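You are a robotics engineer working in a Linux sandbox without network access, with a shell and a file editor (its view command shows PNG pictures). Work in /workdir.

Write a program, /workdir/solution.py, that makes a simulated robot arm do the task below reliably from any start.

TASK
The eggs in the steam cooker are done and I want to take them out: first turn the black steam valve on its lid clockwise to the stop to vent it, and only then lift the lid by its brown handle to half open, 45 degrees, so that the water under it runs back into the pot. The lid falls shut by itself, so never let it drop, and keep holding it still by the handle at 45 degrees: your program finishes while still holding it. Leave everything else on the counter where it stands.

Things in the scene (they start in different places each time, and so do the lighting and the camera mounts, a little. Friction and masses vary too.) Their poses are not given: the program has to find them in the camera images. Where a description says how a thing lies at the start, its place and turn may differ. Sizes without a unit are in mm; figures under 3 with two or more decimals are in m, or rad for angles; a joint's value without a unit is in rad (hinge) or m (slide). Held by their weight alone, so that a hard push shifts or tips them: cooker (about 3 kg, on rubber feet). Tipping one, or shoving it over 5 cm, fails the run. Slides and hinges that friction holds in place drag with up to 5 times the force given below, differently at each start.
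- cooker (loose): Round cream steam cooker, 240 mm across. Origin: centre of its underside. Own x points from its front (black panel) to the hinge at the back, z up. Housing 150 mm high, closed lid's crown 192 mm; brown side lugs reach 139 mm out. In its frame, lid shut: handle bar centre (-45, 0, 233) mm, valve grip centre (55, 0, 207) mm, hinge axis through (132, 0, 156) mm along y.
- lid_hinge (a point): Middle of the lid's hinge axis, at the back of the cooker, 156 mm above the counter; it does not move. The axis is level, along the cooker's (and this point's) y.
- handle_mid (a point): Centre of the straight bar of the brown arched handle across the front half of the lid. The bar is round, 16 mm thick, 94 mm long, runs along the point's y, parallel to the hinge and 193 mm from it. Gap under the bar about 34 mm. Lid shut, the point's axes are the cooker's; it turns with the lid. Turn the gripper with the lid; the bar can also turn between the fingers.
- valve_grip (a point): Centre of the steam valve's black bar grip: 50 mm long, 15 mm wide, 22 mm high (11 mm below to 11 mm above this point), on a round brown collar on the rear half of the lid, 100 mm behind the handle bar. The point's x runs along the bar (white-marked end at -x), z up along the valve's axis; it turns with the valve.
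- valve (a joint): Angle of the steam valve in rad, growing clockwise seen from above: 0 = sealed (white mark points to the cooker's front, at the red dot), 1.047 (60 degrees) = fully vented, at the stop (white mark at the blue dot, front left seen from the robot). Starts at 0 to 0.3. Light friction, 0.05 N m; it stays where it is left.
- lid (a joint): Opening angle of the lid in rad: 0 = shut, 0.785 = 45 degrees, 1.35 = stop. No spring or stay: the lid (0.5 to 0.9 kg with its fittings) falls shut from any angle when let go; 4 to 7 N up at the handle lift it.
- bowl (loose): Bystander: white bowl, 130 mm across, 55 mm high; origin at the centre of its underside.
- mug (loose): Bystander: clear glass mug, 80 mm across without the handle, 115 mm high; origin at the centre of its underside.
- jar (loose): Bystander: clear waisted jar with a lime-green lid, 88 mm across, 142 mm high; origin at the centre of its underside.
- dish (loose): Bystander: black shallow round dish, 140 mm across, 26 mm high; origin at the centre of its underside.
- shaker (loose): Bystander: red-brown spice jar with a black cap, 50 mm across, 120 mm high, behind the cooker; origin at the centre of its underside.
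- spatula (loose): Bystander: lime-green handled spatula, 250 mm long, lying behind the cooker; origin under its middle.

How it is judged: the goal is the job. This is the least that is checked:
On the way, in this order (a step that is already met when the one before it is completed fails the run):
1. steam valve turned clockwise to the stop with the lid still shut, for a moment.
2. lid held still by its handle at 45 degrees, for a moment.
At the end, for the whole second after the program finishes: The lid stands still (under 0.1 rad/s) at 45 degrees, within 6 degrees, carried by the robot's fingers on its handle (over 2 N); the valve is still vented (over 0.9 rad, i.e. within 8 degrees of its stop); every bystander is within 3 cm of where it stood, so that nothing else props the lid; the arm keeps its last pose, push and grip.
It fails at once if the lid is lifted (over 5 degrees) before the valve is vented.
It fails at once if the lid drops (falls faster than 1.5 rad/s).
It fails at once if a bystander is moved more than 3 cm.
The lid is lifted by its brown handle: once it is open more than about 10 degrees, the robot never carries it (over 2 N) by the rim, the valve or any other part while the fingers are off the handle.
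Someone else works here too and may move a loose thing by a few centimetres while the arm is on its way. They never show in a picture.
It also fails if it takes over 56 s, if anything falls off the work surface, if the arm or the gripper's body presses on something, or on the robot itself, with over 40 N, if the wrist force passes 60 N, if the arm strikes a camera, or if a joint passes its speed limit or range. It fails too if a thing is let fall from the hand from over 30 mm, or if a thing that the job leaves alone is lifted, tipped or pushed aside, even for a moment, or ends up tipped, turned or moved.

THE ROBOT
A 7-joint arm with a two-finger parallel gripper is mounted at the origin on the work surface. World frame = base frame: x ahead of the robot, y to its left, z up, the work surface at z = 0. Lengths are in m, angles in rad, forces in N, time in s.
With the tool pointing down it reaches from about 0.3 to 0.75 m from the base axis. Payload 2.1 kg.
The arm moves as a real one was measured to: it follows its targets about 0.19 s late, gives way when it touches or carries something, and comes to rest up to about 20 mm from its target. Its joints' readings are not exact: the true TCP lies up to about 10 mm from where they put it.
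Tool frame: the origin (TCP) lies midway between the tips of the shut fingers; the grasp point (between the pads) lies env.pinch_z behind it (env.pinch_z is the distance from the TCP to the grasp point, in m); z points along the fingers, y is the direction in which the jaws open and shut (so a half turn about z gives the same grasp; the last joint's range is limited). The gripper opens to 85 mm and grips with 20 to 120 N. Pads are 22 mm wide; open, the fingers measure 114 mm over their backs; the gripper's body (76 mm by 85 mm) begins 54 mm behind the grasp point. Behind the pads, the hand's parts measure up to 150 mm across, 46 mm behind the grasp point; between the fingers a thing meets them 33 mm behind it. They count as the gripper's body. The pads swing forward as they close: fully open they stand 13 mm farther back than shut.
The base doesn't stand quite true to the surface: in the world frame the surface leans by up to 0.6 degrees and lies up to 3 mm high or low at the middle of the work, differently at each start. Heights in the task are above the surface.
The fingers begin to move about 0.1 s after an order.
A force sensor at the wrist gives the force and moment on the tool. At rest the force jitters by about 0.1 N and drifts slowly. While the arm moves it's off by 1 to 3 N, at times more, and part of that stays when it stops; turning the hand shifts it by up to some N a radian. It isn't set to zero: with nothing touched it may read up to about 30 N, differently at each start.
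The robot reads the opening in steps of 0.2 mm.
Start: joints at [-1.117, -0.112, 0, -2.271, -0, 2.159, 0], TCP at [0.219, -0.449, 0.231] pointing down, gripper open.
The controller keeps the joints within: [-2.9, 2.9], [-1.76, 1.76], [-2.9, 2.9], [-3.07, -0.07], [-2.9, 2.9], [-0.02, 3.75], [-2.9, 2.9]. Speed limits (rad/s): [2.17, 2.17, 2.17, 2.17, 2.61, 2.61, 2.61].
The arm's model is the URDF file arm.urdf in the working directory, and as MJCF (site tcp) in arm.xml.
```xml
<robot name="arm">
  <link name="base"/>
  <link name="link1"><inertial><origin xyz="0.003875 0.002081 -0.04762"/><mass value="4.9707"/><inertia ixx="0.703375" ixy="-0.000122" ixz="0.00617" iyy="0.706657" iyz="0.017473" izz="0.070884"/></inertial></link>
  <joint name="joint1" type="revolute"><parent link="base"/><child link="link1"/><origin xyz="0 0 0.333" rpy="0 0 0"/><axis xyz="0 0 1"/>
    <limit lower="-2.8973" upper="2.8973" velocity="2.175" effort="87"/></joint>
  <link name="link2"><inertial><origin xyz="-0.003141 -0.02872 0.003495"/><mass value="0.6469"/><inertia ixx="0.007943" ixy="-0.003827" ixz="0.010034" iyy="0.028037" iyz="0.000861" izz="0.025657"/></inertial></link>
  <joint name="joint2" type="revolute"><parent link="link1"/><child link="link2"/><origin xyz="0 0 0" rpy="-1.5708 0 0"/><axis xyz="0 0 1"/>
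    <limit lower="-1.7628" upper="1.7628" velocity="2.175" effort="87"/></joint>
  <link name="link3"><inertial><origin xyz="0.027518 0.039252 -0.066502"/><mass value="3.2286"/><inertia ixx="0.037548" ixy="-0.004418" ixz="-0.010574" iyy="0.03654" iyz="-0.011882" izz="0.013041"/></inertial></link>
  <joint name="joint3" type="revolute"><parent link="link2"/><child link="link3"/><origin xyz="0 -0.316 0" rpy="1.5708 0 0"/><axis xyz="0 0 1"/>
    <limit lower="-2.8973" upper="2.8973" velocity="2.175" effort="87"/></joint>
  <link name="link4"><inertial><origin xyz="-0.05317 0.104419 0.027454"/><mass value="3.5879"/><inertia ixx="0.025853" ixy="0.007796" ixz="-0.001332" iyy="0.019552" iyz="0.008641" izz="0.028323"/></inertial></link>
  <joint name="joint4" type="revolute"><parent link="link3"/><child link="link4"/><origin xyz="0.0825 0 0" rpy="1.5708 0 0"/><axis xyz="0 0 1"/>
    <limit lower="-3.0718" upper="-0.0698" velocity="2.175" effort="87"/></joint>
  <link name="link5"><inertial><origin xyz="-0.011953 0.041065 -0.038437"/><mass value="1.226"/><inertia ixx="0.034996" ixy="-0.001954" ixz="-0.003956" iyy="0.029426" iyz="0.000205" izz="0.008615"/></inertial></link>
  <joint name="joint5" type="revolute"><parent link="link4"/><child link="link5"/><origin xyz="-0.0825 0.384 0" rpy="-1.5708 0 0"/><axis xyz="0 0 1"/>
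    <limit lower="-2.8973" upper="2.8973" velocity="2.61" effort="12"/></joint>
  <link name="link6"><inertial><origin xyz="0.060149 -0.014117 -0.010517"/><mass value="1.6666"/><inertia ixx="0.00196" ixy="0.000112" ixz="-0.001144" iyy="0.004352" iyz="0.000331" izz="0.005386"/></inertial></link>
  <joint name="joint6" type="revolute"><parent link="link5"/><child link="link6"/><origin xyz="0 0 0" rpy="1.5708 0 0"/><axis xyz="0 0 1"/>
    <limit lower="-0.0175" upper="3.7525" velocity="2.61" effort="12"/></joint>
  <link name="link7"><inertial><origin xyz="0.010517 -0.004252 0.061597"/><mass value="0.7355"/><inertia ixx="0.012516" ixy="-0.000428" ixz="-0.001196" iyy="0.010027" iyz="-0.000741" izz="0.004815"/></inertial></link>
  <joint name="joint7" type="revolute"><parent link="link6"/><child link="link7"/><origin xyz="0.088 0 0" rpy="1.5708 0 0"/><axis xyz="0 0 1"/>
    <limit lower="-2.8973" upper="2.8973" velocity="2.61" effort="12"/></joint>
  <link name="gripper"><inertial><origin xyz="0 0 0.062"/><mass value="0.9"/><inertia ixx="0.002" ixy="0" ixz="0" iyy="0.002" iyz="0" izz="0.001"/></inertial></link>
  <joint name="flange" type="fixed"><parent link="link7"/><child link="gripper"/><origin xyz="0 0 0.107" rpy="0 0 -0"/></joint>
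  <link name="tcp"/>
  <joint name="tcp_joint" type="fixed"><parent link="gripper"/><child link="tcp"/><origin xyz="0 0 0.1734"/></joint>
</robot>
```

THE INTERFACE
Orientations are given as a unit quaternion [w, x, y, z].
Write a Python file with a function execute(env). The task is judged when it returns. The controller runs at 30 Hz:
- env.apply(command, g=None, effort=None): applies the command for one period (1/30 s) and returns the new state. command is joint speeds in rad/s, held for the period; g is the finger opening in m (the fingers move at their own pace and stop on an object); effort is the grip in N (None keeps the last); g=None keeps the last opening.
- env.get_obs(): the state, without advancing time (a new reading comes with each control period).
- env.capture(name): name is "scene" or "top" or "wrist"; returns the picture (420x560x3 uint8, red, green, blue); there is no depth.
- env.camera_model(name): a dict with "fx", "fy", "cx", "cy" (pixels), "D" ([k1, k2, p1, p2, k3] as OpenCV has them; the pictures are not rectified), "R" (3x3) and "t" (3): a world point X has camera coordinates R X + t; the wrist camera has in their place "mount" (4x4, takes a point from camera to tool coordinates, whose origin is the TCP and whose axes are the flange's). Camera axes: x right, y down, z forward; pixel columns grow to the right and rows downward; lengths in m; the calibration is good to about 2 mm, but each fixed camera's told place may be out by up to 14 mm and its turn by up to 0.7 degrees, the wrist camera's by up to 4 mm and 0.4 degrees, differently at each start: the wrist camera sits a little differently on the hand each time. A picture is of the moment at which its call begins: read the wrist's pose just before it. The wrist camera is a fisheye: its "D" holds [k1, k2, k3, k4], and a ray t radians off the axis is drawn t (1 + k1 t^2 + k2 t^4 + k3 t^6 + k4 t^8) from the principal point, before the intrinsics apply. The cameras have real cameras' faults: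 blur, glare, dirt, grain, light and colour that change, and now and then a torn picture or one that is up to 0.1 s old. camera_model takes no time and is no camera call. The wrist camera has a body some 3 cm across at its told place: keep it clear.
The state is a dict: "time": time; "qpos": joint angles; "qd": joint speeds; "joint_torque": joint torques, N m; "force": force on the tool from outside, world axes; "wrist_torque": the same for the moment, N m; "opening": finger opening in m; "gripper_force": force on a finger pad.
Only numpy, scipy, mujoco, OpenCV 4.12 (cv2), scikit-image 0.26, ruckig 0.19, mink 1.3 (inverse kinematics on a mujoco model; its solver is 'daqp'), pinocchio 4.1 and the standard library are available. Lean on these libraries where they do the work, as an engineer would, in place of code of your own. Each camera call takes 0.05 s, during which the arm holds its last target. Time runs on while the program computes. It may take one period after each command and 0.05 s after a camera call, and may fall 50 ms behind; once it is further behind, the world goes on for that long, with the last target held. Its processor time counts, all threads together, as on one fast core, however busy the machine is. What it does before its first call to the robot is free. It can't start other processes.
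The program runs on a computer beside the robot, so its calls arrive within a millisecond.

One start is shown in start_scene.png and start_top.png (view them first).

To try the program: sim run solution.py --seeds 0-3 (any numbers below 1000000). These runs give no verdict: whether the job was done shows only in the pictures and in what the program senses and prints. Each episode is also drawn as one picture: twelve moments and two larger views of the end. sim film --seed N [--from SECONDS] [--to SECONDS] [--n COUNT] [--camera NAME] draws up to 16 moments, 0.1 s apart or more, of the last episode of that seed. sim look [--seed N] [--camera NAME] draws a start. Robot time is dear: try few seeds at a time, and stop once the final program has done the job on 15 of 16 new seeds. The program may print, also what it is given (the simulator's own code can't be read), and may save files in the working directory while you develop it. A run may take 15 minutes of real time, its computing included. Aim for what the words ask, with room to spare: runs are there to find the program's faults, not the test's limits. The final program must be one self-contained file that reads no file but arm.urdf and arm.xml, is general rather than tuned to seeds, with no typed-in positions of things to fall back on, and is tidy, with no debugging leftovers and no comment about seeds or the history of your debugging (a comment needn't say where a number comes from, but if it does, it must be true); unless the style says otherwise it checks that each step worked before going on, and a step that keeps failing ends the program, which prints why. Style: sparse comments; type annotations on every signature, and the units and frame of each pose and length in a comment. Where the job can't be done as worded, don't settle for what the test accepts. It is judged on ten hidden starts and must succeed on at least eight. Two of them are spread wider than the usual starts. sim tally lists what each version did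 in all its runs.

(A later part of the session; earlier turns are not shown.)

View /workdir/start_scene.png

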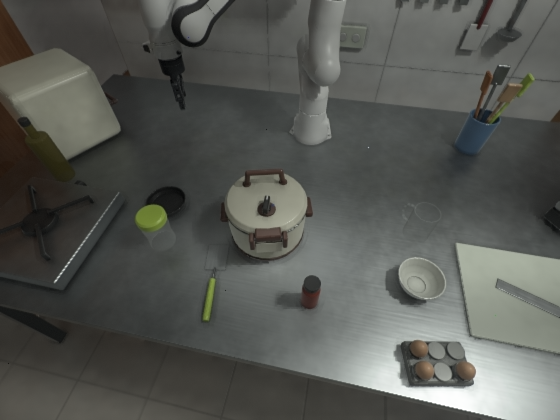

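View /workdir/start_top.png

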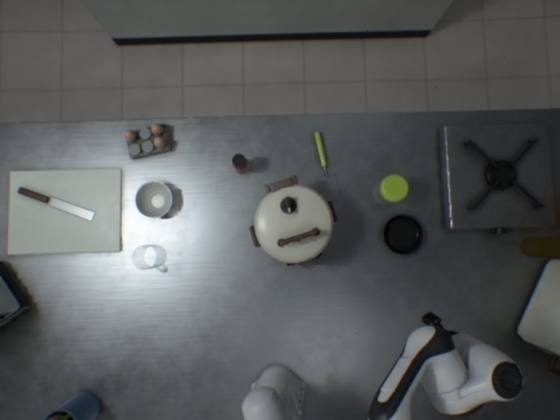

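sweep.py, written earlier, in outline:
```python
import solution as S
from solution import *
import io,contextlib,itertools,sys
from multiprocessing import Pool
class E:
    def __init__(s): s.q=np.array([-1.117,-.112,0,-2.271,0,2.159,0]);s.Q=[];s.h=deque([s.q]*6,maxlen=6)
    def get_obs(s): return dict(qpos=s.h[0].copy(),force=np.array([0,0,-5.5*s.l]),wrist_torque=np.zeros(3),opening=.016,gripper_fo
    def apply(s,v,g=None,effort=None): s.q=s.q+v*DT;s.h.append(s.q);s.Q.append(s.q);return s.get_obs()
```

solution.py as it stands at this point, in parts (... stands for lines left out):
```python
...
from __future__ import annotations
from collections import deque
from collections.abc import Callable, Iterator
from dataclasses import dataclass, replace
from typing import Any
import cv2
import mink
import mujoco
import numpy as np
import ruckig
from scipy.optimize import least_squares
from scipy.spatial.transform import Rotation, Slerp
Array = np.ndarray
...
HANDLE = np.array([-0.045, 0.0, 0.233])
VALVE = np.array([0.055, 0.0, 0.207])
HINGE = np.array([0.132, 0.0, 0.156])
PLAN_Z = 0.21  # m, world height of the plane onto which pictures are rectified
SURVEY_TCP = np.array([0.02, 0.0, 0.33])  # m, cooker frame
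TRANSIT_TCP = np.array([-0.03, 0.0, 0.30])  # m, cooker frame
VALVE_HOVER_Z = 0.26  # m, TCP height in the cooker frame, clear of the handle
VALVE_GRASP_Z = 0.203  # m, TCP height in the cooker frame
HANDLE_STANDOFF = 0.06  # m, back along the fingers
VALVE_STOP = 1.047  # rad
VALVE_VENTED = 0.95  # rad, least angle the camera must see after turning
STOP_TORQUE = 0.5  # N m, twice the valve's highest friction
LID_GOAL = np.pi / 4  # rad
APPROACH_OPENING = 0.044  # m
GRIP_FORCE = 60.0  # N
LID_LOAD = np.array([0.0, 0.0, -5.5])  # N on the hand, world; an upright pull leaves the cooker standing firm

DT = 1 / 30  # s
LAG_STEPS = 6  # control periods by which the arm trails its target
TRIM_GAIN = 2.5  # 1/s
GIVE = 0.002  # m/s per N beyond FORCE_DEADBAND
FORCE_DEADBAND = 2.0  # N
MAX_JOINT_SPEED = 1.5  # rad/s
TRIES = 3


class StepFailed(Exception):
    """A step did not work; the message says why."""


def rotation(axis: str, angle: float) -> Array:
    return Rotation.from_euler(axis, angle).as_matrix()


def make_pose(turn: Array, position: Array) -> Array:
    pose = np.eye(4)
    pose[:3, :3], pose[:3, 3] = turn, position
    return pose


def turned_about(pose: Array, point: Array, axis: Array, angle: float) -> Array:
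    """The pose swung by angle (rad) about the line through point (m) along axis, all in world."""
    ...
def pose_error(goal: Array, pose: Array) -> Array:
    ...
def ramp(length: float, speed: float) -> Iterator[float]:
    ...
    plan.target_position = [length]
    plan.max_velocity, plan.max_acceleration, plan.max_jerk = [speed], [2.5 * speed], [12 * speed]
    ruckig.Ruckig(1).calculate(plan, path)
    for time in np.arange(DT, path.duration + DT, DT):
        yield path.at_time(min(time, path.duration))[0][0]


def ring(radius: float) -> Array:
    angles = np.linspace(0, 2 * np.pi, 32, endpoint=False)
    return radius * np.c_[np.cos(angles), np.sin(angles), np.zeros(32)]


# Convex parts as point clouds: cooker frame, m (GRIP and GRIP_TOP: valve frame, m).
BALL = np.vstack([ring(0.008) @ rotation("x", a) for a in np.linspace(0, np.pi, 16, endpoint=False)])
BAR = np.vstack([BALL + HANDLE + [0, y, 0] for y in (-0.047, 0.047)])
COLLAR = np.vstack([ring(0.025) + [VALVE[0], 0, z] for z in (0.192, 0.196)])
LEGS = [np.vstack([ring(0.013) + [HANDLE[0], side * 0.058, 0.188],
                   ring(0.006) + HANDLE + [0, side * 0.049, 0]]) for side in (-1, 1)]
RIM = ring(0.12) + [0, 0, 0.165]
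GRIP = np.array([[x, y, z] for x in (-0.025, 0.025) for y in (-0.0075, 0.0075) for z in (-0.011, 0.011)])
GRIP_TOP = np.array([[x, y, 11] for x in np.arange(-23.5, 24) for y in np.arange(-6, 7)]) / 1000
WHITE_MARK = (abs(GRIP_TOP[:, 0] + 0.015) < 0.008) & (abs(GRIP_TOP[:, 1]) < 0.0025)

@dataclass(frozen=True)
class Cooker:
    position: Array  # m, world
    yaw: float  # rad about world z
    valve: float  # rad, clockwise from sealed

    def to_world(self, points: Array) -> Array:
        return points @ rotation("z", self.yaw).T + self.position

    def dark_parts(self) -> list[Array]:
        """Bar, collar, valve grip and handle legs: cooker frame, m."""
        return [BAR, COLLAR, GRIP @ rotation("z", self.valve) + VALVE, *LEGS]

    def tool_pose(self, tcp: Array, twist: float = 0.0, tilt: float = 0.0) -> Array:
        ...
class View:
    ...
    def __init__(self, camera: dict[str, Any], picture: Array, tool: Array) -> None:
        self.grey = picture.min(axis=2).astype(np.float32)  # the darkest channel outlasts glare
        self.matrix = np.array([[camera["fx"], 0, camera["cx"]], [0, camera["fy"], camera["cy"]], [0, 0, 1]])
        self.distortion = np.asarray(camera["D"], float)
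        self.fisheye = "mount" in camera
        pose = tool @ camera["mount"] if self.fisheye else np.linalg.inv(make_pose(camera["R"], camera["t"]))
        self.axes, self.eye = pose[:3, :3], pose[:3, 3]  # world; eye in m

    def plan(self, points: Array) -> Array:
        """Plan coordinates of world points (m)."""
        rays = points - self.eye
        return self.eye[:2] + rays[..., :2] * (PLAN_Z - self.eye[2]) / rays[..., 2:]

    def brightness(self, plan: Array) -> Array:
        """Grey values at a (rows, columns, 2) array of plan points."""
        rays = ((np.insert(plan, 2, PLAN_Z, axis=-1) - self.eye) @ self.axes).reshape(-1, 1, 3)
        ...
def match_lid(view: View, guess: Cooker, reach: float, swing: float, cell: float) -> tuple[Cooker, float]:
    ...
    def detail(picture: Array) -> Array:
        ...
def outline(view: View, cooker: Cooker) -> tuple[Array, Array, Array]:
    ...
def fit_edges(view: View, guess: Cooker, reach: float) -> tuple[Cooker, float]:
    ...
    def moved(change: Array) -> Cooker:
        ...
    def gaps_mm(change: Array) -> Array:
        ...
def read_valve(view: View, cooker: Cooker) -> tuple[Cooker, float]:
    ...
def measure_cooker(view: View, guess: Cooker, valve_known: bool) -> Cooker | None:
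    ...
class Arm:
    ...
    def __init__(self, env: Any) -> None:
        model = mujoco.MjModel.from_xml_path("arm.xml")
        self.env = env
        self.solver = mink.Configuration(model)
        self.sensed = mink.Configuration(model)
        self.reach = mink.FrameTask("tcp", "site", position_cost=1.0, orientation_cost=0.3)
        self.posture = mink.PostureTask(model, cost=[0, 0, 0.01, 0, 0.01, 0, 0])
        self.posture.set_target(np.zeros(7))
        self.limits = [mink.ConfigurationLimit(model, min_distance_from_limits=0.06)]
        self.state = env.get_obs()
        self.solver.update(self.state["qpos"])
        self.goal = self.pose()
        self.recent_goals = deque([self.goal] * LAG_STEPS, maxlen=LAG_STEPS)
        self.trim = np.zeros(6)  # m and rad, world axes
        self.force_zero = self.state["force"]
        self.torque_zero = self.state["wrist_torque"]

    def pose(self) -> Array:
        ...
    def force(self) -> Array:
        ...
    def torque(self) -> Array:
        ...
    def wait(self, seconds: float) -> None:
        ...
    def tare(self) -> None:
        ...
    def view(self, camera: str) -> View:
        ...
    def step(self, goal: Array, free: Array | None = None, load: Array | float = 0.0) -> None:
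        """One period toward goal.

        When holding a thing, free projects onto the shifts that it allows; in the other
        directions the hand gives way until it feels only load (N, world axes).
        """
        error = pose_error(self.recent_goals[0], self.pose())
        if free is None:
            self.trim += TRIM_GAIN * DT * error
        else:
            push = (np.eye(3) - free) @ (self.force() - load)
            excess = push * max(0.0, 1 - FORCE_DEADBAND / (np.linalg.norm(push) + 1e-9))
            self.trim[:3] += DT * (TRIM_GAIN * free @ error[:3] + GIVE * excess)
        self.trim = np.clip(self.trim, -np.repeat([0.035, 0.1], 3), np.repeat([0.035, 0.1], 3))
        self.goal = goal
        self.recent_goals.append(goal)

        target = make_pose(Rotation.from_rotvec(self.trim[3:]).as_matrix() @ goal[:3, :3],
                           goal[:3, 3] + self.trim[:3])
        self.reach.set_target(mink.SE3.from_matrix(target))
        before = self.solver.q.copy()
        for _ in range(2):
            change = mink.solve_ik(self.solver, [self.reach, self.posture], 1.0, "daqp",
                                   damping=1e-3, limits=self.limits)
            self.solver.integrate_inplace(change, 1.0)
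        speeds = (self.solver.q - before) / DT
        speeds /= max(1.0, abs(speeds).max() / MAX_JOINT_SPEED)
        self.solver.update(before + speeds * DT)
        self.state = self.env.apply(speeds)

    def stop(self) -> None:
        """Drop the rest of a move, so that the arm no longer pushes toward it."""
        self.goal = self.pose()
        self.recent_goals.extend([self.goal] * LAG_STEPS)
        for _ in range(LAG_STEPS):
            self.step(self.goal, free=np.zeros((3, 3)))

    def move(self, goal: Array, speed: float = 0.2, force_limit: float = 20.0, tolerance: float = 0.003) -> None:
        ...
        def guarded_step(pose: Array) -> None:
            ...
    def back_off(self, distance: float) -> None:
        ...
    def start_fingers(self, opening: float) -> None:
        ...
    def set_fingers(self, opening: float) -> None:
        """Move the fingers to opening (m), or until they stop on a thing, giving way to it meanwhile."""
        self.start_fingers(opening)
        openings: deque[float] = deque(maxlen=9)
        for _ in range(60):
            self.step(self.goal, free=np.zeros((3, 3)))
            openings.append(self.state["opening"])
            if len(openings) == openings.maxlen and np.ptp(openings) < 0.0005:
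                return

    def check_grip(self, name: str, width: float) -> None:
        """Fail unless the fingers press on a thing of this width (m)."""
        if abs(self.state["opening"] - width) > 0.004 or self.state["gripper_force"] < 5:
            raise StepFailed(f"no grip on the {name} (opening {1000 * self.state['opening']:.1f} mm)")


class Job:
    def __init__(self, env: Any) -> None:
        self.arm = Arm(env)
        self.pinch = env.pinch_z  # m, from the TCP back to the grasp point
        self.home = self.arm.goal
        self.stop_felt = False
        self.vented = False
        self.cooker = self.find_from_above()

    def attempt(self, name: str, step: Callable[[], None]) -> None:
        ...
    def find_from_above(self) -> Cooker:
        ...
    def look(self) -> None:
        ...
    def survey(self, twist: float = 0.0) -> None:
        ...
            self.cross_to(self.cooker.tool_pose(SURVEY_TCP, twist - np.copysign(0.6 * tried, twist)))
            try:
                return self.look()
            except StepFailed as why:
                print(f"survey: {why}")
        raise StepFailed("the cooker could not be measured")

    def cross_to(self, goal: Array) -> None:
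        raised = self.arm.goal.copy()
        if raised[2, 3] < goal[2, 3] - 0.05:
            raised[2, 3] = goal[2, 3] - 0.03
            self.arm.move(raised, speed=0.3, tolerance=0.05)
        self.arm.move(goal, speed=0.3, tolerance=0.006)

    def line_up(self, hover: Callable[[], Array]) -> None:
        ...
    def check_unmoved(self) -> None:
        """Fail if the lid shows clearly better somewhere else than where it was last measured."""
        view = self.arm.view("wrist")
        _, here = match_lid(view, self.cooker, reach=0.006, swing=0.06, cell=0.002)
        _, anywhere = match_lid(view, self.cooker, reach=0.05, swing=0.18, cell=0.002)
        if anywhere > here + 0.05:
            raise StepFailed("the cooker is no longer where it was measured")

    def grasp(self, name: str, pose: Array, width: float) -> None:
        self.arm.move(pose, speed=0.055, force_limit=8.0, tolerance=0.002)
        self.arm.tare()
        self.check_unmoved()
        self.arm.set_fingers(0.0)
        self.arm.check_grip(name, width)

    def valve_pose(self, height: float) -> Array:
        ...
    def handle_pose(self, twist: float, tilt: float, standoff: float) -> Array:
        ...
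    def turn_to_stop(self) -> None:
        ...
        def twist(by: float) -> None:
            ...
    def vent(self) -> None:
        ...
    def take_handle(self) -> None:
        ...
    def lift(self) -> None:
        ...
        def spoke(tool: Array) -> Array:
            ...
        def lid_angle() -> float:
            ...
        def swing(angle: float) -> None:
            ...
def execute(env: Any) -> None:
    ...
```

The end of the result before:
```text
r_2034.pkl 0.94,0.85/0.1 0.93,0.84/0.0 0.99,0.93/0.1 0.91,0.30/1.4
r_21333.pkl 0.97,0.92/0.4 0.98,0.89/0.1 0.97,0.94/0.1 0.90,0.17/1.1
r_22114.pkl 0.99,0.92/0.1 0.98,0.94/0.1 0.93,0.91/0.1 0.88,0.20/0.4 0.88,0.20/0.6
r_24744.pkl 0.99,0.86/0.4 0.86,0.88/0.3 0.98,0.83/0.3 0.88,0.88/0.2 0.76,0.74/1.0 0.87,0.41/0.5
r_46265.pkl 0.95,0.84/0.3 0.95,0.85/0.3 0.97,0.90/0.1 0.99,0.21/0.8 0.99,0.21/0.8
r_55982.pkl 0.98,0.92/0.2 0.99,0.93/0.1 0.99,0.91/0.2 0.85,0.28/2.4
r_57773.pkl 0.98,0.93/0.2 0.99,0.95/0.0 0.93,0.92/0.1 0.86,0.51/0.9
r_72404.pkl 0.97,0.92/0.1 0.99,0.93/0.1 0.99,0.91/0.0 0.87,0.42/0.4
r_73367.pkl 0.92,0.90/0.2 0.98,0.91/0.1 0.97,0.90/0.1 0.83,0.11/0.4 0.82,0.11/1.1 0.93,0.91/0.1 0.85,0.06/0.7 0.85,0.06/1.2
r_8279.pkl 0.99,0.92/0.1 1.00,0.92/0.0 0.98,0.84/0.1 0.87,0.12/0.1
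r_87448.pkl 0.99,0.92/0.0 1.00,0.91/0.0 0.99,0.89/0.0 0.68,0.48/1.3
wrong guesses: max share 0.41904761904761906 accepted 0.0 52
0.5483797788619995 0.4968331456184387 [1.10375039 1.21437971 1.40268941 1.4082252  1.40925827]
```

```bash
cd /workdir; python - <<'E'
s=open('solution.py').read()
def r(a,b,n=1):
    global s
    assert s.count(a)==n,a
    s=s.replace(a,b)
r('''        self.grey = picture.min(axis=2).astype(np.float32)  # the darkest channel outlasts glare
''','''        self.fisheye = "mount" in camera
        # Close up the lid can be overexposed; the darkest channel keeps its contrast longest.
        grey = picture.min(axis=2) if self.fisheye else cv2.cvtColor(picture, cv2.COLOR_RGB2GRAY)
        self.grey = grey.astype(np.float32)
''')
r('''float)
        self.fisheye = "mount" in camera
''','''float)
''')
r('''        self.fisheye = "mount" in camera
        # Close''','''        self.fisheye = "mount" in camera
        # Close''')
r('''def make_pose(turn: Array, position: Array) -> Array:
''','''def make_pose(turn: Array, position: Array) -> Array:
    """Pose from a rotation matrix and a position (m), both in the same frame."""
''')
r('''def ring(radius: float) -> Array:
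''','''def ring(radius: float) -> Array:
    """Points (m) on a level circle about the origin."""
''')
r('''points: Array) -> Array:
        return points @''','''points: Array) -> Array:
        """World coordinates of points in the cooker frame, m."""
        return points @''')
r('''goal: Array) -> None:
        raised =''','''goal: Array) -> None:
        """Go to goal (world), first rising to nearly its height."""
        raised =''')
r('''width: float) -> None:
        self.arm.move(pose''','''width: float) -> None:
        """Feel the way to pose (world) and close on a thing of this width (m)."""
        self.arm.move(pose''')
r("        self.home = self.arm.goal\n","        self.home = self.arm.goal  # world; out of the top camera's way\n")
r("        self.goal = self.pose()\n        self.recent_goals = ","        self.goal = self.pose()  # TCP, world\n        self.recent_goals = ")
r("        self.trim = np.clip(self.trim, -np.repeat([0.035, 0.1], 3), np.repeat([0.035, 0.1], 3))","        self.trim = np.clip(self.trim, -MAX_TRIM, MAX_TRIM)")
r("GIVE = 0.002","MAX_TRIM = np.repeat([0.035, 0.1], 3)  # m and rad\nGIVE = 0.002")
r("free=np.zeros((3, 3))","free=HELD",3)
r("MAX_JOINT_SPEED =","HELD = np.zeros((3, 3))  # no direction is free\nMAX_JOINT_SPEED =")
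open('solution.py','w').write(s)
E
sed -n 1,55p solution.py; sed -n '/^class Job/,$p' solution.py; awk 'length>120' solution.py; sim run solution.py --seeds 2000-2003
```

```text
"""Vent the steam cooker's valve, then lift its lid by the handle and hold it at 45 degrees.

Units are m, rad, N and s. A pose is a 4x4 matrix, in the world frame unless noted.
The cooker frame has its origin under the cooker's centre, x toward the hinge and z up.
"""
from __future__ import annotations

from collections import deque
from collections.abc import Callable, Iterator
from dataclasses import dataclass, replace
from typing import Any

import cv2
import mink
import mujoco
import numpy as np
import ruckig
from scipy.optimize import least_squares
from scipy.spatial.transform import Rotation, Slerp

Array = np.ndarray

# Cooker frame with the lid shut, m.
HANDLE = np.array([-0.045, 0.0, 0.233])
VALVE = np.array([0.055, 0.0, 0.207])
HINGE = np.array([0.132, 0.0, 0.156])
PLAN_Z = 0.21  # m, world height of the plane onto which pictures are rectified
SURVEY_TCP = np.array([0.02, 0.0, 0.33])  # m, cooker frame
TRANSIT_TCP = np.array([-0.03, 0.0, 0.30])  # m, cooker frame
VALVE_HOVER_Z = 0.26  # m, TCP height in the cooker frame, clear of the handle
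VALVE_GRASP_Z = 0.203  # m, TCP height in the cooker frame
HANDLE_STANDOFF = 0.06  # m, back along the fingers

VALVE_STOP = 1.047  # rad
VALVE_VENTED = 0.95  # rad, least angle the camera must see after turning
STOP_TORQUE = 0.5  # N m, twice the valve's highest friction
LID_GOAL = np.pi / 4  # rad
APPROACH_OPENING = 0.044  # m
GRIP_FORCE = 60.0  # N
LID_LOAD = np.array([0.0, 0.0, -5.5])  # N on the hand, world; an upright pull leaves the cooker standing firm

DT = 1 / 30  # s
LAG_STEPS = 6  # control periods by which the arm trails its target
TRIM_GAIN = 2.5  # 1/s
MAX_TRIM = np.repeat([0.035, 0.1], 3)  # m and rad
GIVE = 0.002  # m/s per N beyond FORCE_DEADBAND
FORCE_DEADBAND = 2.0  # N
HELD = np.zeros((3, 3))  # no direction is free
MAX_JOINT_SPEED = 1.5  # rad/s
TRIES = 3


class StepFailed(Exception):
    """A step did not work; the message says why."""

class Job:
    def __init__(self, env: Any) -> None:
        self.arm = Arm(env)
        self.pinch = env.pinch_z  # m, from the TCP back to the grasp point
        self.home = self.arm.goal  # world; out of the top camera's way
        self.stop_felt = False
        self.vented = False
        self.cooker = self.find_from_above()

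    def attempt(self, name: str, step: Callable[[], None]) -> None:
        """Run a step that leaves the lid shut; after a failure let go, withdraw and try again."""
        for _ in range(TRIES):
            try:
                return step()
            except StepFailed as why:
                print(f"{name}: {why}")
                self.arm.set_fingers(APPROACH_OPENING)
                self.arm.back_off(0.06)
                self.survey(twist=self.cooker.yaw - np.arctan2(self.arm.goal[1, 0], self.arm.goal[0, 0]))
        raise StepFailed(f"{name} failed {TRIES} times")

    def find_from_above(self) -> Cooker:
        for _ in range(TRIES):
            view = self.arm.view("top")
            below_camera = Cooker(view.eye * [1, 1, 0], yaw=0.0, valve=0.0)
            rough, _ = match_lid(view, below_camera, reach=0.42, swing=1.5, cell=0.004)
            cooker, score = match_lid(view, rough, reach=0.03, swing=0.24, cell=0.003)
            if score > 0.35:
                return cooker
        raise StepFailed("the top camera does not show the cooker")

    def look(self) -> None:
        """Measure the cooker with the wrist camera until two pictures agree."""
        self.arm.wait(0.2)
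        sightings: list[Cooker] = []
        for _ in range(5):
            seen = measure_cooker(self.arm.view("wrist"), self.cooker, self.vented)
            if seen is None:
                continue
            for other in sightings:
                if np.linalg.norm(seen.position - other.position) < 0.002 and abs(seen.valve - other.valve) < 0.06:
                    self.cooker = Cooker((seen.position + other.position) / 2, (seen.yaw + other.yaw) / 2,
                                         (seen.valve + other.valve) / 2)
                    return
            sightings.append(seen)
        raise StepFailed("the wrist camera does not show the cooker clearly")

    def survey(self, twist: float = 0.0) -> None:
        """Measure the cooker from well above it; failing that from another side, then via the top camera."""
        for tried in range(TRIES):
            if tried == TRIES - 1:
                self.cross_to(make_pose(self.home[:3, :3], np.append(self.home[:2, 3], SURVEY_TCP[2])))
                self.cooker = self.find_from_above()
            self.cross_to(self.cooker.tool_pose(SURVEY_TCP, twist - np.copysign(0.6 * tried, twist)))
            try:
                return self.look()
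            except StepFailed as why:
                print(f"survey: {why}")
        raise StepFailed("the cooker could not be measured")

    def cross_to(self, goal: Array) -> None:
        """Go to goal (world), first rising to nearly its height."""
        raised = self.arm.goal.copy()
        if raised[2, 3] < goal[2, 3] - 0.05:
            raised[2, 3] = goal[2, 3] - 0.03
            self.arm.move(raised, speed=0.3, tolerance=0.05)
        self.arm.move(goal, speed=0.3, tolerance=0.006)

    def line_up(self, hover: Callable[[], Array]) -> None:
        """Go to the hover pose, and follow it until a fresh look finds the hand close to it."""
        for _ in range(TRIES):
            self.arm.move(hover())
            self.look()
            error = pose_error(hover(), self.arm.pose())
            if np.linalg.norm(error[:3]) < 0.016 and np.linalg.norm(error[3:]) < 0.1:
                return
        raise StepFailed("the cooker does not stay in place")

    def check_unmoved(self) -> None:
        """Fail if the lid shows clearly better somewhere else than where it was last measured."""
        view = self.arm.view("wrist")
        _, here = match_lid(view, self.cooker, reach=0.006, swing=0.06, cell=0.002)
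        _, anywhere = match_lid(view, self.cooker, reach=0.05, swing=0.18, cell=0.002)
        if anywhere > here + 0.05:
            raise StepFailed("the cooker is no longer where it was measured")

    def grasp(self, name: str, pose: Array, width: float) -> None:
        """Feel the way to pose (world) and close on a thing of this width (m)."""
        self.arm.move(pose, speed=0.055, force_limit=8.0, tolerance=0.002)
        self.arm.tare()
        self.check_unmoved()
        self.arm.set_fingers(0.0)
        self.arm.check_grip(name, width)

    def valve_pose(self, height: float) -> Array:
        """Tool square to the valve's grip, TCP on its axis at height (m, cooker frame)."""
        return self.cooker.tool_pose(np.append(VALVE[:2], height), twist=self.cooker.valve)

    def handle_pose(self, twist: float, tilt: float, standoff: float) -> Array:
        """Tool at twist and tilt (rad), the grasp point standoff (m) short of the handle's bar."""
        at_bar = self.cooker.tool_pose(HANDLE, twist, tilt)
        return at_bar @ make_pose(np.eye(3), np.array([0, 0, self.pinch - standoff]))

    def turn_to_stop(self) -> None:
        """Twist the gripped valve clockwise until its stop is felt, then take the strain off."""
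        arm, down = self.arm, np.array([0.0, 0.0, -1.0])
        start, start_pose = arm.goal, arm.pose()
        to_go = VALVE_STOP - self.cooker.valve
        angle, strained = 0.0, 0

        def twist(by: float) -> None:
            arm.step(turned_about(start, start[:3, 3], down, by), free=HELD)

        while strained < 2:
            angle += DT * min(0.1 + 3 * angle, np.clip(2 * (to_go - angle), 0.12, 0.6))
            twist(angle)
            turned = pose_error(arm.pose(), start_pose)[3:] @ down
            strained = strained + 1 if arm.torque()[2] > STOP_TORQUE and turned > to_go - 0.25 else 0
            if angle > to_go + 0.4 or arm.torque()[2] > 3 * STOP_TORQUE or np.linalg.norm(arm.force()) > 25:
                arm.stop()
                raise StepFailed("the valve did not come to its stop")
        arm.wait(0.4)
        for _ in range(30):
            if arm.torque()[2] < STOP_TORQUE / 2:
                break
            angle -= 0.12 * DT
            twist(angle)
        self.cooker = replace(self.cooker, valve=self.cooker.valve + turned)
        self.stop_felt = True

    def vent(self) -> None:
        if not self.stop_felt or self.cooker.valve < VALVE_VENTED:
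            self.arm.start_fingers(APPROACH_OPENING)
            self.line_up(lambda: self.valve_pose(VALVE_HOVER_Z))
            self.grasp("valve", self.valve_pose(VALVE_GRASP_Z), width=0.015)
            self.turn_to_stop()
            self.arm.set_fingers(APPROACH_OPENING)
            self.arm.back_off(0.085)
            self.look()
        if self.cooker.valve < VALVE_VENTED:
            raise StepFailed(f"the valve stands at only {np.degrees(self.cooker.valve):.0f} degrees")
        self.vented = True
        print(f"valve at its stop, seen at {np.degrees(self.cooker.valve):.0f} degrees")

    def take_handle(self) -> None:
        x, y, _ = self.cooker.position
        twist = np.pi / 2 if np.arctan2(y, x) - self.cooker.yaw < 0.15 else -np.pi / 2  # spares joint 7's range
        # The hand turns with the lid: the farther the cooker, the more it must start leaning to end within reach.
        tilt = np.interp(np.hypot(x, y), [0.45, 0.55, 0.67], [-0.35, -0.47, -0.72])
        self.arm.move(self.cooker.tool_pose(TRANSIT_TCP, twist), speed=0.28, tolerance=0.05)
        self.line_up(lambda: self.handle_pose(twist, tilt, HANDLE_STANDOFF))
        self.grasp("handle", self.handle_pose(twist, tilt, 0.0), width=0.016)

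    def lift(self) -> None:
        """Swing the gripped handle about the hinge to LID_GOAL and hold it there."""
        arm = self.arm
        hinge = self.cooker.to_world(HINGE)  # m, world
        axis = rotation("z", self.cooker.yaw)[:, 1]

        def spoke(tool: Array) -> Array:
            """From the hinge's axis to the grasp point: m, world axes."""
            offset = tool[:3, 3] - self.pinch * tool[:3, 2] - hinge
            return offset - (offset @ axis) * axis

        start, shut = arm.goal, spoke(arm.pose())

        def lid_angle() -> float:
            now = spoke(arm.pose())
            return float(np.arctan2(np.cross(shut, now) @ axis, shut @ now))

        def swing(angle: float) -> None:
            tangent = np.cross(axis, spoke(arm.pose()))
            along_arc = np.outer(tangent, tangent) / (tangent @ tangent)
            arm.step(turned_about(start, hinge, axis, angle), along_arc, LID_LOAD)
            arm.check_grip("handle", 0.016)
            if np.linalg.norm(arm.force()) > 30:
                arm.stop()
                raise StepFailed(f"the lid resists at {np.degrees(lid_angle()):.0f} degrees; still holding it")

        for angle in ramp(LID_GOAL, speed=0.2):
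            swing(angle)
        for count in range(90):
            swing(LID_GOAL)
            if count >= 2 * LAG_STEPS and abs(lid_angle() - LID_GOAL) < 0.02:
                break
        arm.wait(0.6)
        settled = lid_angle()
        arm.wait(0.8)
        arm.check_grip("handle", 0.016)
        if abs(lid_angle() - LID_GOAL) > 0.06 or abs(lid_angle() - settled) > 0.02:
            raise StepFailed(f"the lid did not settle: it is held at {np.degrees(lid_angle()):.0f} degrees")
        print(f"holding the lid at {np.degrees(lid_angle()):.1f} degrees")


def execute(env: Any) -> None:
    try:
        job = Job(env)
        job.survey()
        job.attempt("venting", job.vent)
        job.attempt("taking the handle", job.take_handle)
        job.lift()
    except StepFailed as why:
        print(f"stopped: {why}")
seed 2000: ran (32.8 s, 0.25 s of it while the program computed)
  peaks (forces smoothed over 0.04 s; joint_speed as a share of its limit): {'wrist_N': 8.77, 'joint_speed': 0.51}
  printed:
    valve at its stop, seen at 58 degrees
    holding the lid at 46.1 degrees
seed 2001: ran (32.34 s, 0.19 s of it while the program computed)
  peaks (forces smoothed over 0.04 s; joint_speed as a share of its limit): {'wrist_N': 9.28, 'joint_speed': 0.47}
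  printed:
    valve at its stop, seen at 60 degrees
    holding the lid at 44.4 degrees
seed 2002: ran (34.44 s, 0.23 s of it while the program computed)
  peaks (forces smoothed over 0.04 s; joint_speed as a share of its limit): {'wrist_N': 8.95, 'joint_speed': 0.49}
  printed:
    valve at its stop, seen at 59 degrees
    holding the lid at 46.1 degrees
seed 2003: ran (34.17 s, 0.22 s of it while the program computed)
  peaks (forces smoothed over 0.04 s; joint_speed as a share of its limit): {'wrist_N': 8.77, 'joint_speed': 0.49}
  printed:
    valve at its stop, seen at 60 degrees
    holding the lid at 45.6 degrees
seed 2000 drawn, picture: /workdir/pics/film_17_2000.png
seed 2001 drawn, picture: /workdir/pics/film_17_2001.png
seed 2002 drawn, picture: /workdir/pics/film_17_2002.png
seed 2003 drawn, picture: /workdir/pics/film_17_2003.png
4 run
```

```bash
cd /workdir; sim run solution.py --seeds 2004-2009 | grep -v drawn
```

View /workdir/pics/film_17_2002.png

```text
seed 2004: ran (32.47 s, 0.26 s of it while the program computed)
  peaks (forces smoothed over 0.04 s; joint_speed as a share of its limit): {'wrist_N': 9.05, 'joint_speed': 0.55}
  printed:
    valve at its stop, seen at 58 degrees
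    holding the lid at 46.0 degrees
seed 2005: ran (32.37 s, 0.22 s of it while the program computed)
  peaks (forces smoothed over 0.04 s; joint_speed as a share of its limit): {'wrist_N': 8.7, 'joint_speed': 0.35}
  printed:
    valve at its stop, seen at 57 degrees
    holding the lid at 45.9 degrees
seed 2006: ran (32.19 s, 0.14 s of it while the program computed)
  peaks (forces smoothed over 0.04 s; joint_speed as a share of its limit): {'wrist_N': 10.18, 'joint_speed': 0.43}
  printed:
    valve at its stop, seen at 59 degrees
    holding the lid at 45.6 degrees
seed 2007: ran (33.87 s, 0.12 s of it while the program computed)
  peaks (forces smoothed over 0.04 s; joint_speed as a share of its limit): {'wrist_N': 9.62, 'joint_speed': 0.52}
  printed:
    valve at its stop, seen at 57 degrees
    holding the lid at 45.7 degrees
seed 2008: ran (34.97 s, 0.12 s of it while the program computed)
  peaks (forces smoothed over 0.04 s; joint_speed as a share of its limit): {'wrist_N': 7.98, 'joint_speed': 0.51}
  printed:
    valve at its stop, seen at 57 degrees
    holding the lid at 46.1 degrees
seed 2009: ran (33.58 s, 0.07 s of it while the program computed)
  peaks (forces smoothed over 0.04 s; joint_speed as a share of its limit): {'wrist_N': 8.76, 'joint_speed': 0.43}
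  printed:
    valve at its stop, seen at 59 degrees
    holding the lid at 46.1 degrees
6 run
```

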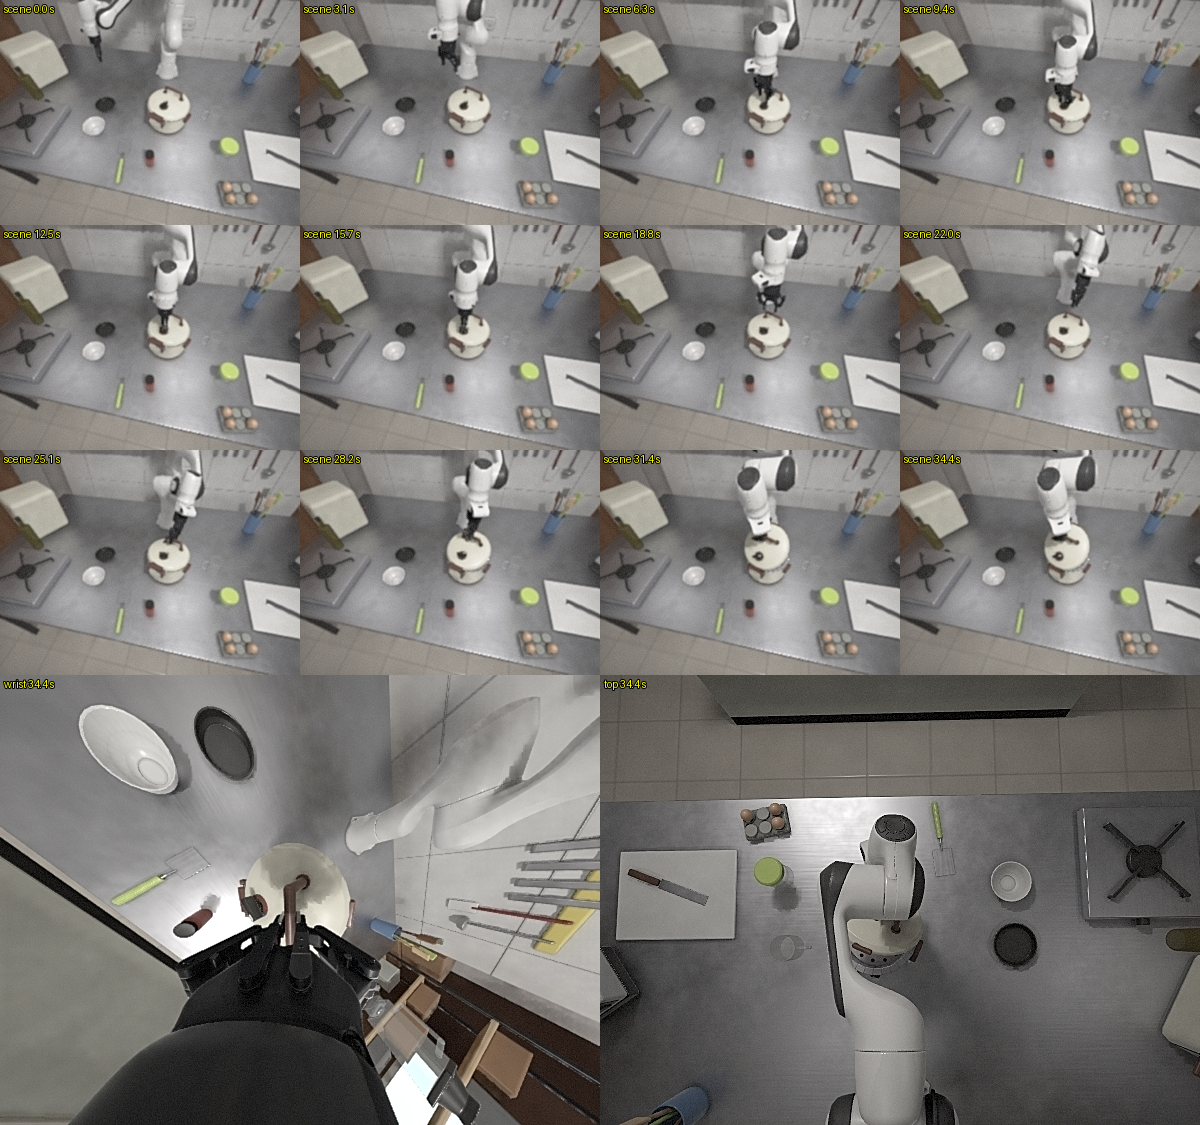

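```bash
cd /workdir; sim run solution.py --seeds 2010-2015 | grep -v drawn; python - <<'E'
import cv2,glob,numpy as np
o=[]
for s in range(2000,2016):
    im=cv2.imread(glob.glob(f'pics/film_*_{s}.png')[0]);a=im[0:225,0:300];b=im[450:675,900:1200]
    d=np.clip(cv2.absdiff(a,b).astype(int)*3,0,255).astype(np.uint8)
    w=cv2.resize(im[825:1005,180:420],(300,225));o.append(np.hstack([b,d,w]))
cv2.imwrite('m.png',np.vstack([np.hstack(o[i:i+2]) for i in range(0,16,2)]))
E
sim tally solution.py
```

View /workdir/m.png

```text
seed 2010: ran (33.98 s, 0.07 s of it while the program computed)
  peaks (forces smoothed over 0.04 s; joint_speed as a share of its limit): {'wrist_N': 7.46, 'joint_speed': 0.5}
  printed:
    valve at its stop, seen at 56 degrees
    holding the lid at 46.0 degrees
seed 2011: ran (33.07 s, 0.05 s of it while the program computed)
  peaks (forces smoothed over 0.04 s; joint_speed as a share of its limit): {'wrist_N': 10.31, 'joint_speed': 0.45}
  printed:
    valve at its stop, seen at 58 degrees
    holding the lid at 45.7 degrees
seed 2012: ran (32.57 s, 0.16 s of it while the program computed)
  peaks (forces smoothed over 0.04 s; joint_speed as a share of its limit): {'wrist_N': 10.75, 'joint_speed': 0.42}
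  printed:
    valve at its stop, seen at 60 degrees
    holding the lid at 46.1 degrees
seed 2013: ran (32.03 s, 0.18 s of it while the program computed)
  peaks (forces smoothed over 0.04 s; joint_speed as a share of its limit): {'wrist_N': 9.24, 'joint_speed': 0.32}
  printed:
    valve at its stop, seen at 59 degrees
    holding the lid at 45.8 degrees
seed 2014: ran (34.8 s, 0.22 s of it while the program computed)
  peaks (forces smoothed over 0.04 s; joint_speed as a share of its limit): {'wrist_N': 12.34, 'joint_speed': 0.47}
  printed:
    valve at its stop, seen at 58 degrees
    holding the lid at 45.7 degrees
seed 2015: ran (32.22 s, 0.14 s of it while the program computed)
  peaks (forces smoothed over 0.04 s; joint_speed as a share of its limit): {'wrist_N': 8.91, 'joint_speed': 0.39}
  printed:
    valve at its stop, seen at 59 degrees
    holding the lid at 45.3 degrees
6 run
version 1, probe.py: 1 runs, on seeds 1; peak wrist force 0 N, highest fall 0 mm, largest shift of a thing to be left alone 0 mm
version 2, explore.py: 1 runs, on seeds 4; peak wrist force 3 N, highest fall 0 mm, largest shift of a thing to be left alone 0 mm
version 3, dev.py: 1 runs, on seeds 4; peak wrist force 12 N, highest fall 0 mm, largest shift of a thing to be left alone 0 mm
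version 4, dev.py: 4 runs, on seeds 1-4; peak wrist force 10 N, highest fall 0 mm, largest shift of a thing to be left alone 0 mm
version 5, dev.py: 4 runs, on seeds 103,114,116,123; peak wrist force 9 N, highest fall 0 mm, largest shift of a thing to be left alone 0 mm
version 6, inj1.py: 1 runs, on seeds 120; peak wrist force 11 N, highest fall 0 mm, largest shift of a thing to be left alone 0 mm
version 7, inj2.py: 1 runs, on seeds 122; peak wrist force 8 N, highest fall 0 mm, largest shift of a thing to be left alone 0 mm
version 8, solution.py as it stands: 16 runs, on seeds 2000-2015; peak wrist force 12 N, highest fall 0 mm, largest shift of a thing to be left alone 0 mm
```

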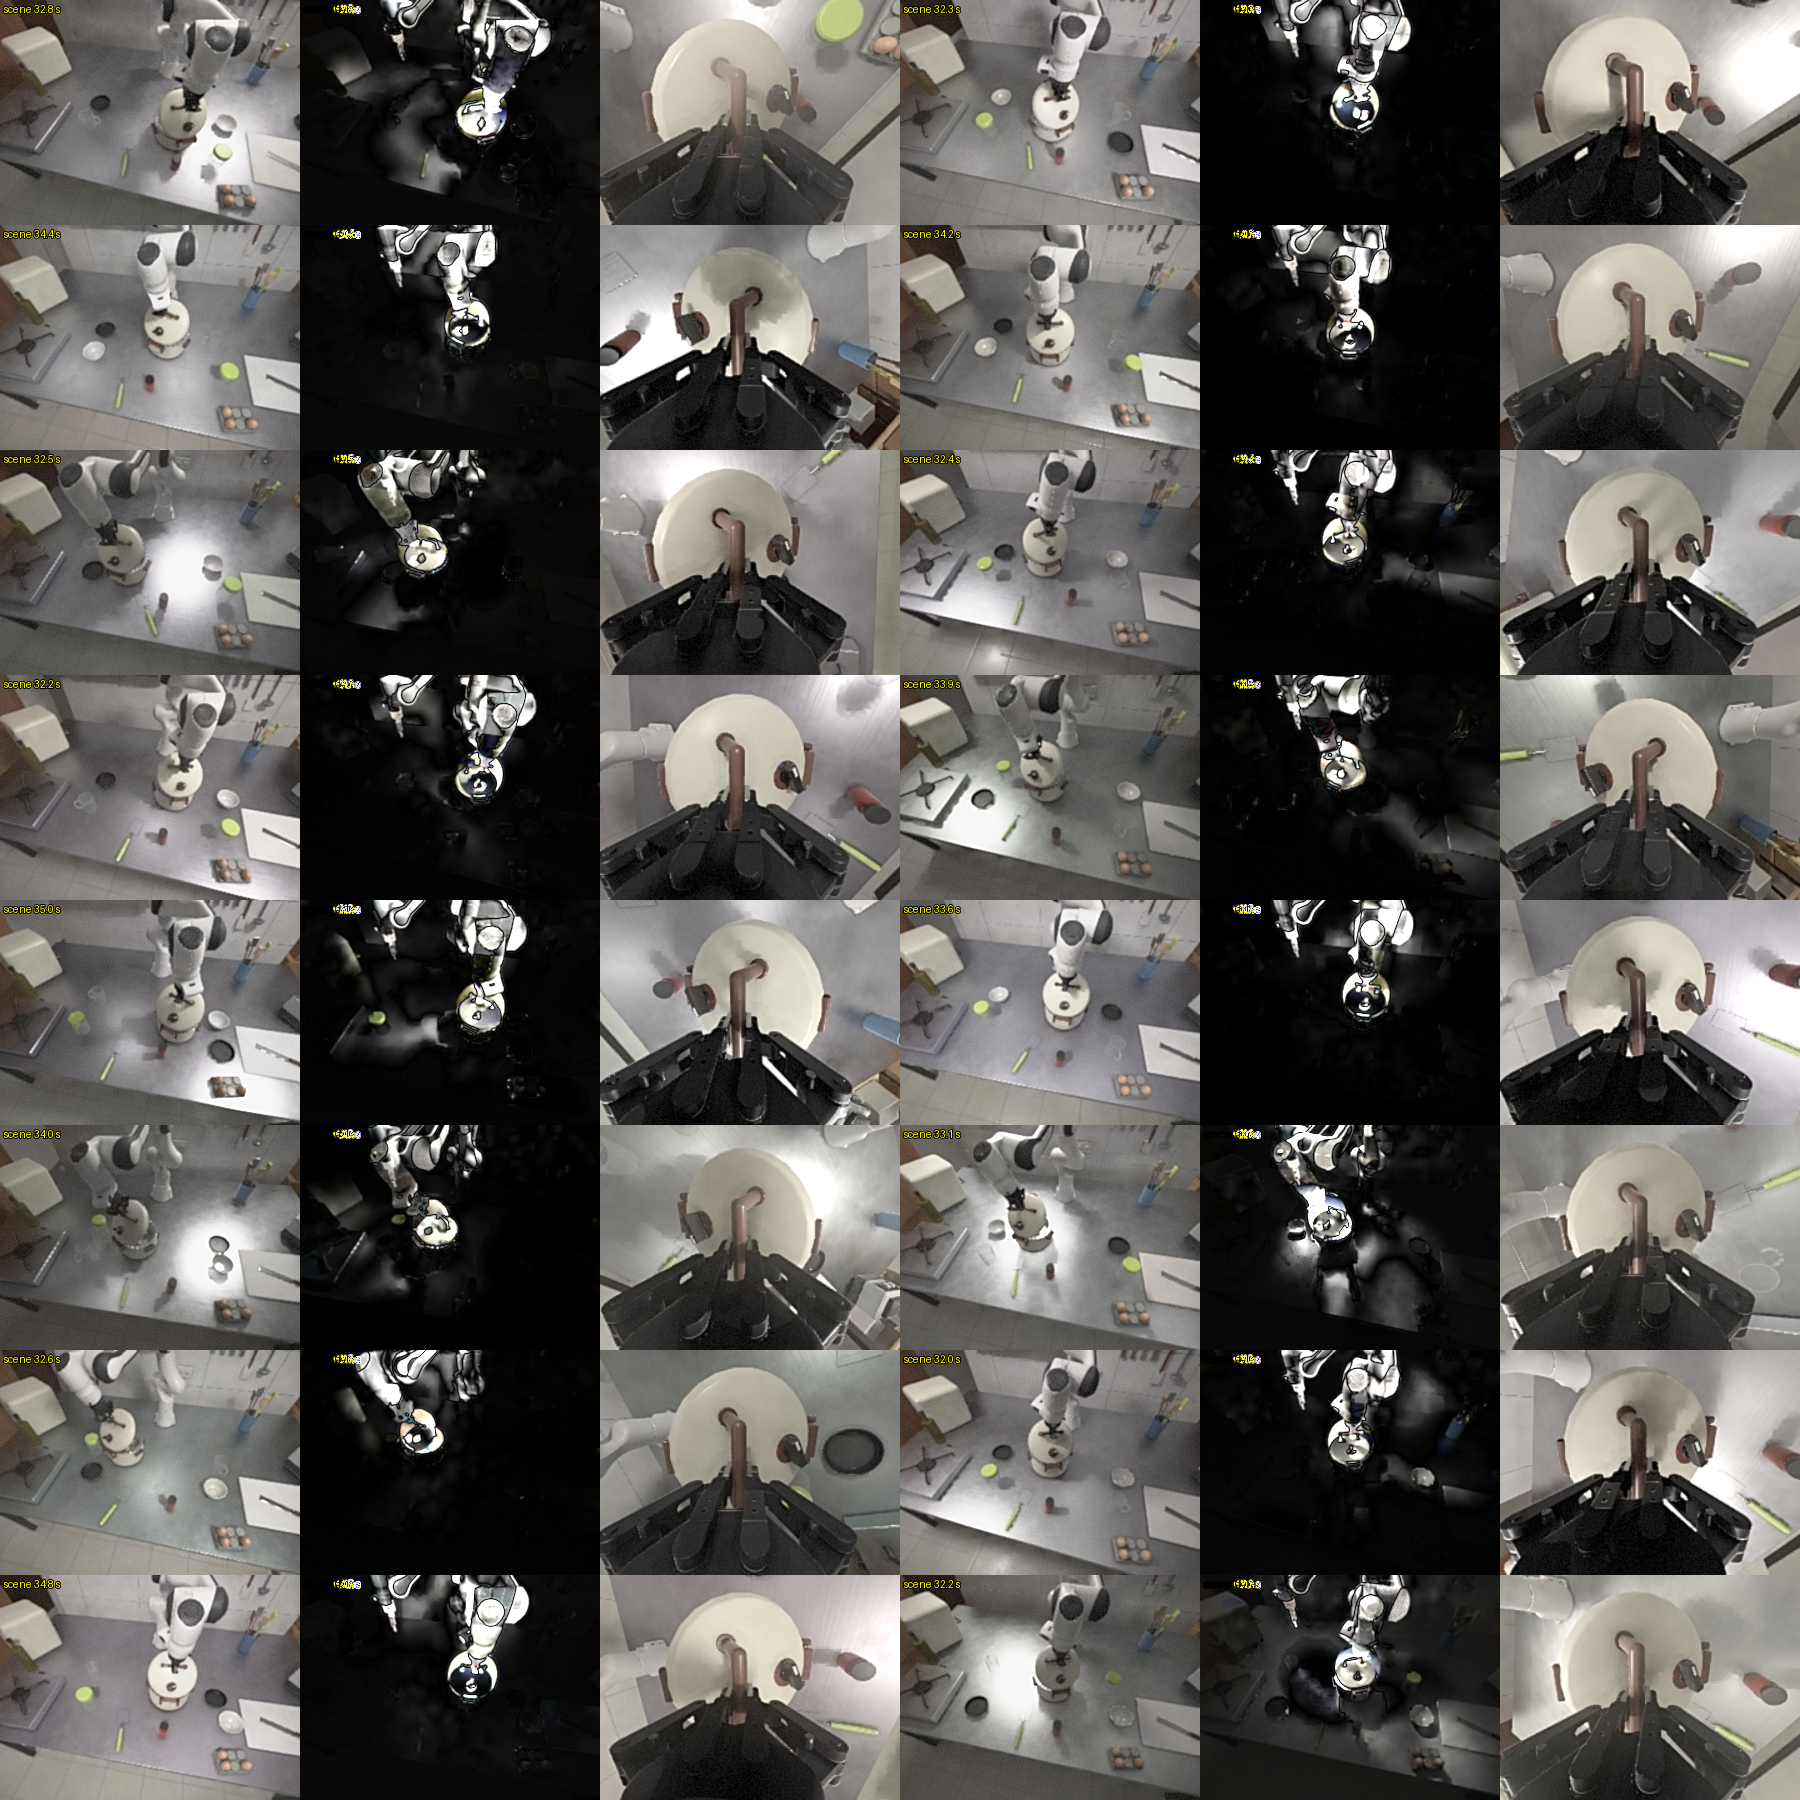

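```bash
cd /workdir; cat > retry.py <<'E'
from sweep import *
for yaw in (-.7,0,.7):
  for where in ('valve','handle'):
    Job.find_from_above=lambda s:Cooker(np.array([.55,0,0]),yaw,1.05)
    e=E();j=Job(e);n=[0,0]
    def look():
        if n[1]>0:n[1]-=1;raise StepFailed('no view')
    def un():
        n[0]+=1
        if n[0]==1:n[1]=2;raise StepFailed('moved')
    j.look=look;j.check_unmoved=un;j.turn_to_stop=lambda:None
    with contextlib.redirect_stdout(io.StringIO()):
        j.survey();j.attempt(where,j.vent if where=='valve' else j.take_handle)
    Q=np.array(e.Q);print(yaw,where,'recovered; max |q7|',abs(Q[:,6]).max().round(2))
E
python retry.py; mkdir -p dev; mv an.py angle.py cmp.py dev.py devtail.py explore.py inj?.py looks*.txt m*.png obl.py plot.py probe.py reach.py retry.py sweep.py top*.py vis.py data dev/; rm -rf __pycache__; ls; sim tally solution.py | tail -1
```

```text
-0.7 valve recovered; max |q7| 1.73
-0.7 handle recovered; max |q7| 0.89
0 valve recovered; max |q7| 1.05
0 handle recovered; max |q7| 1.57
0.7 valve recovered; max |q7| 0.83
0.7 handle recovered; max |q7| 0.89
arm.urdf
arm.xml
dev
pics
solution.py
start_scene.png
start_top.png
version 8, solution.py as it stands: 16 runs, on seeds 2000-2015; peak wrist force 12 N, highest fall 0 mm, largest shift of a thing to be left alone 0 mm
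```

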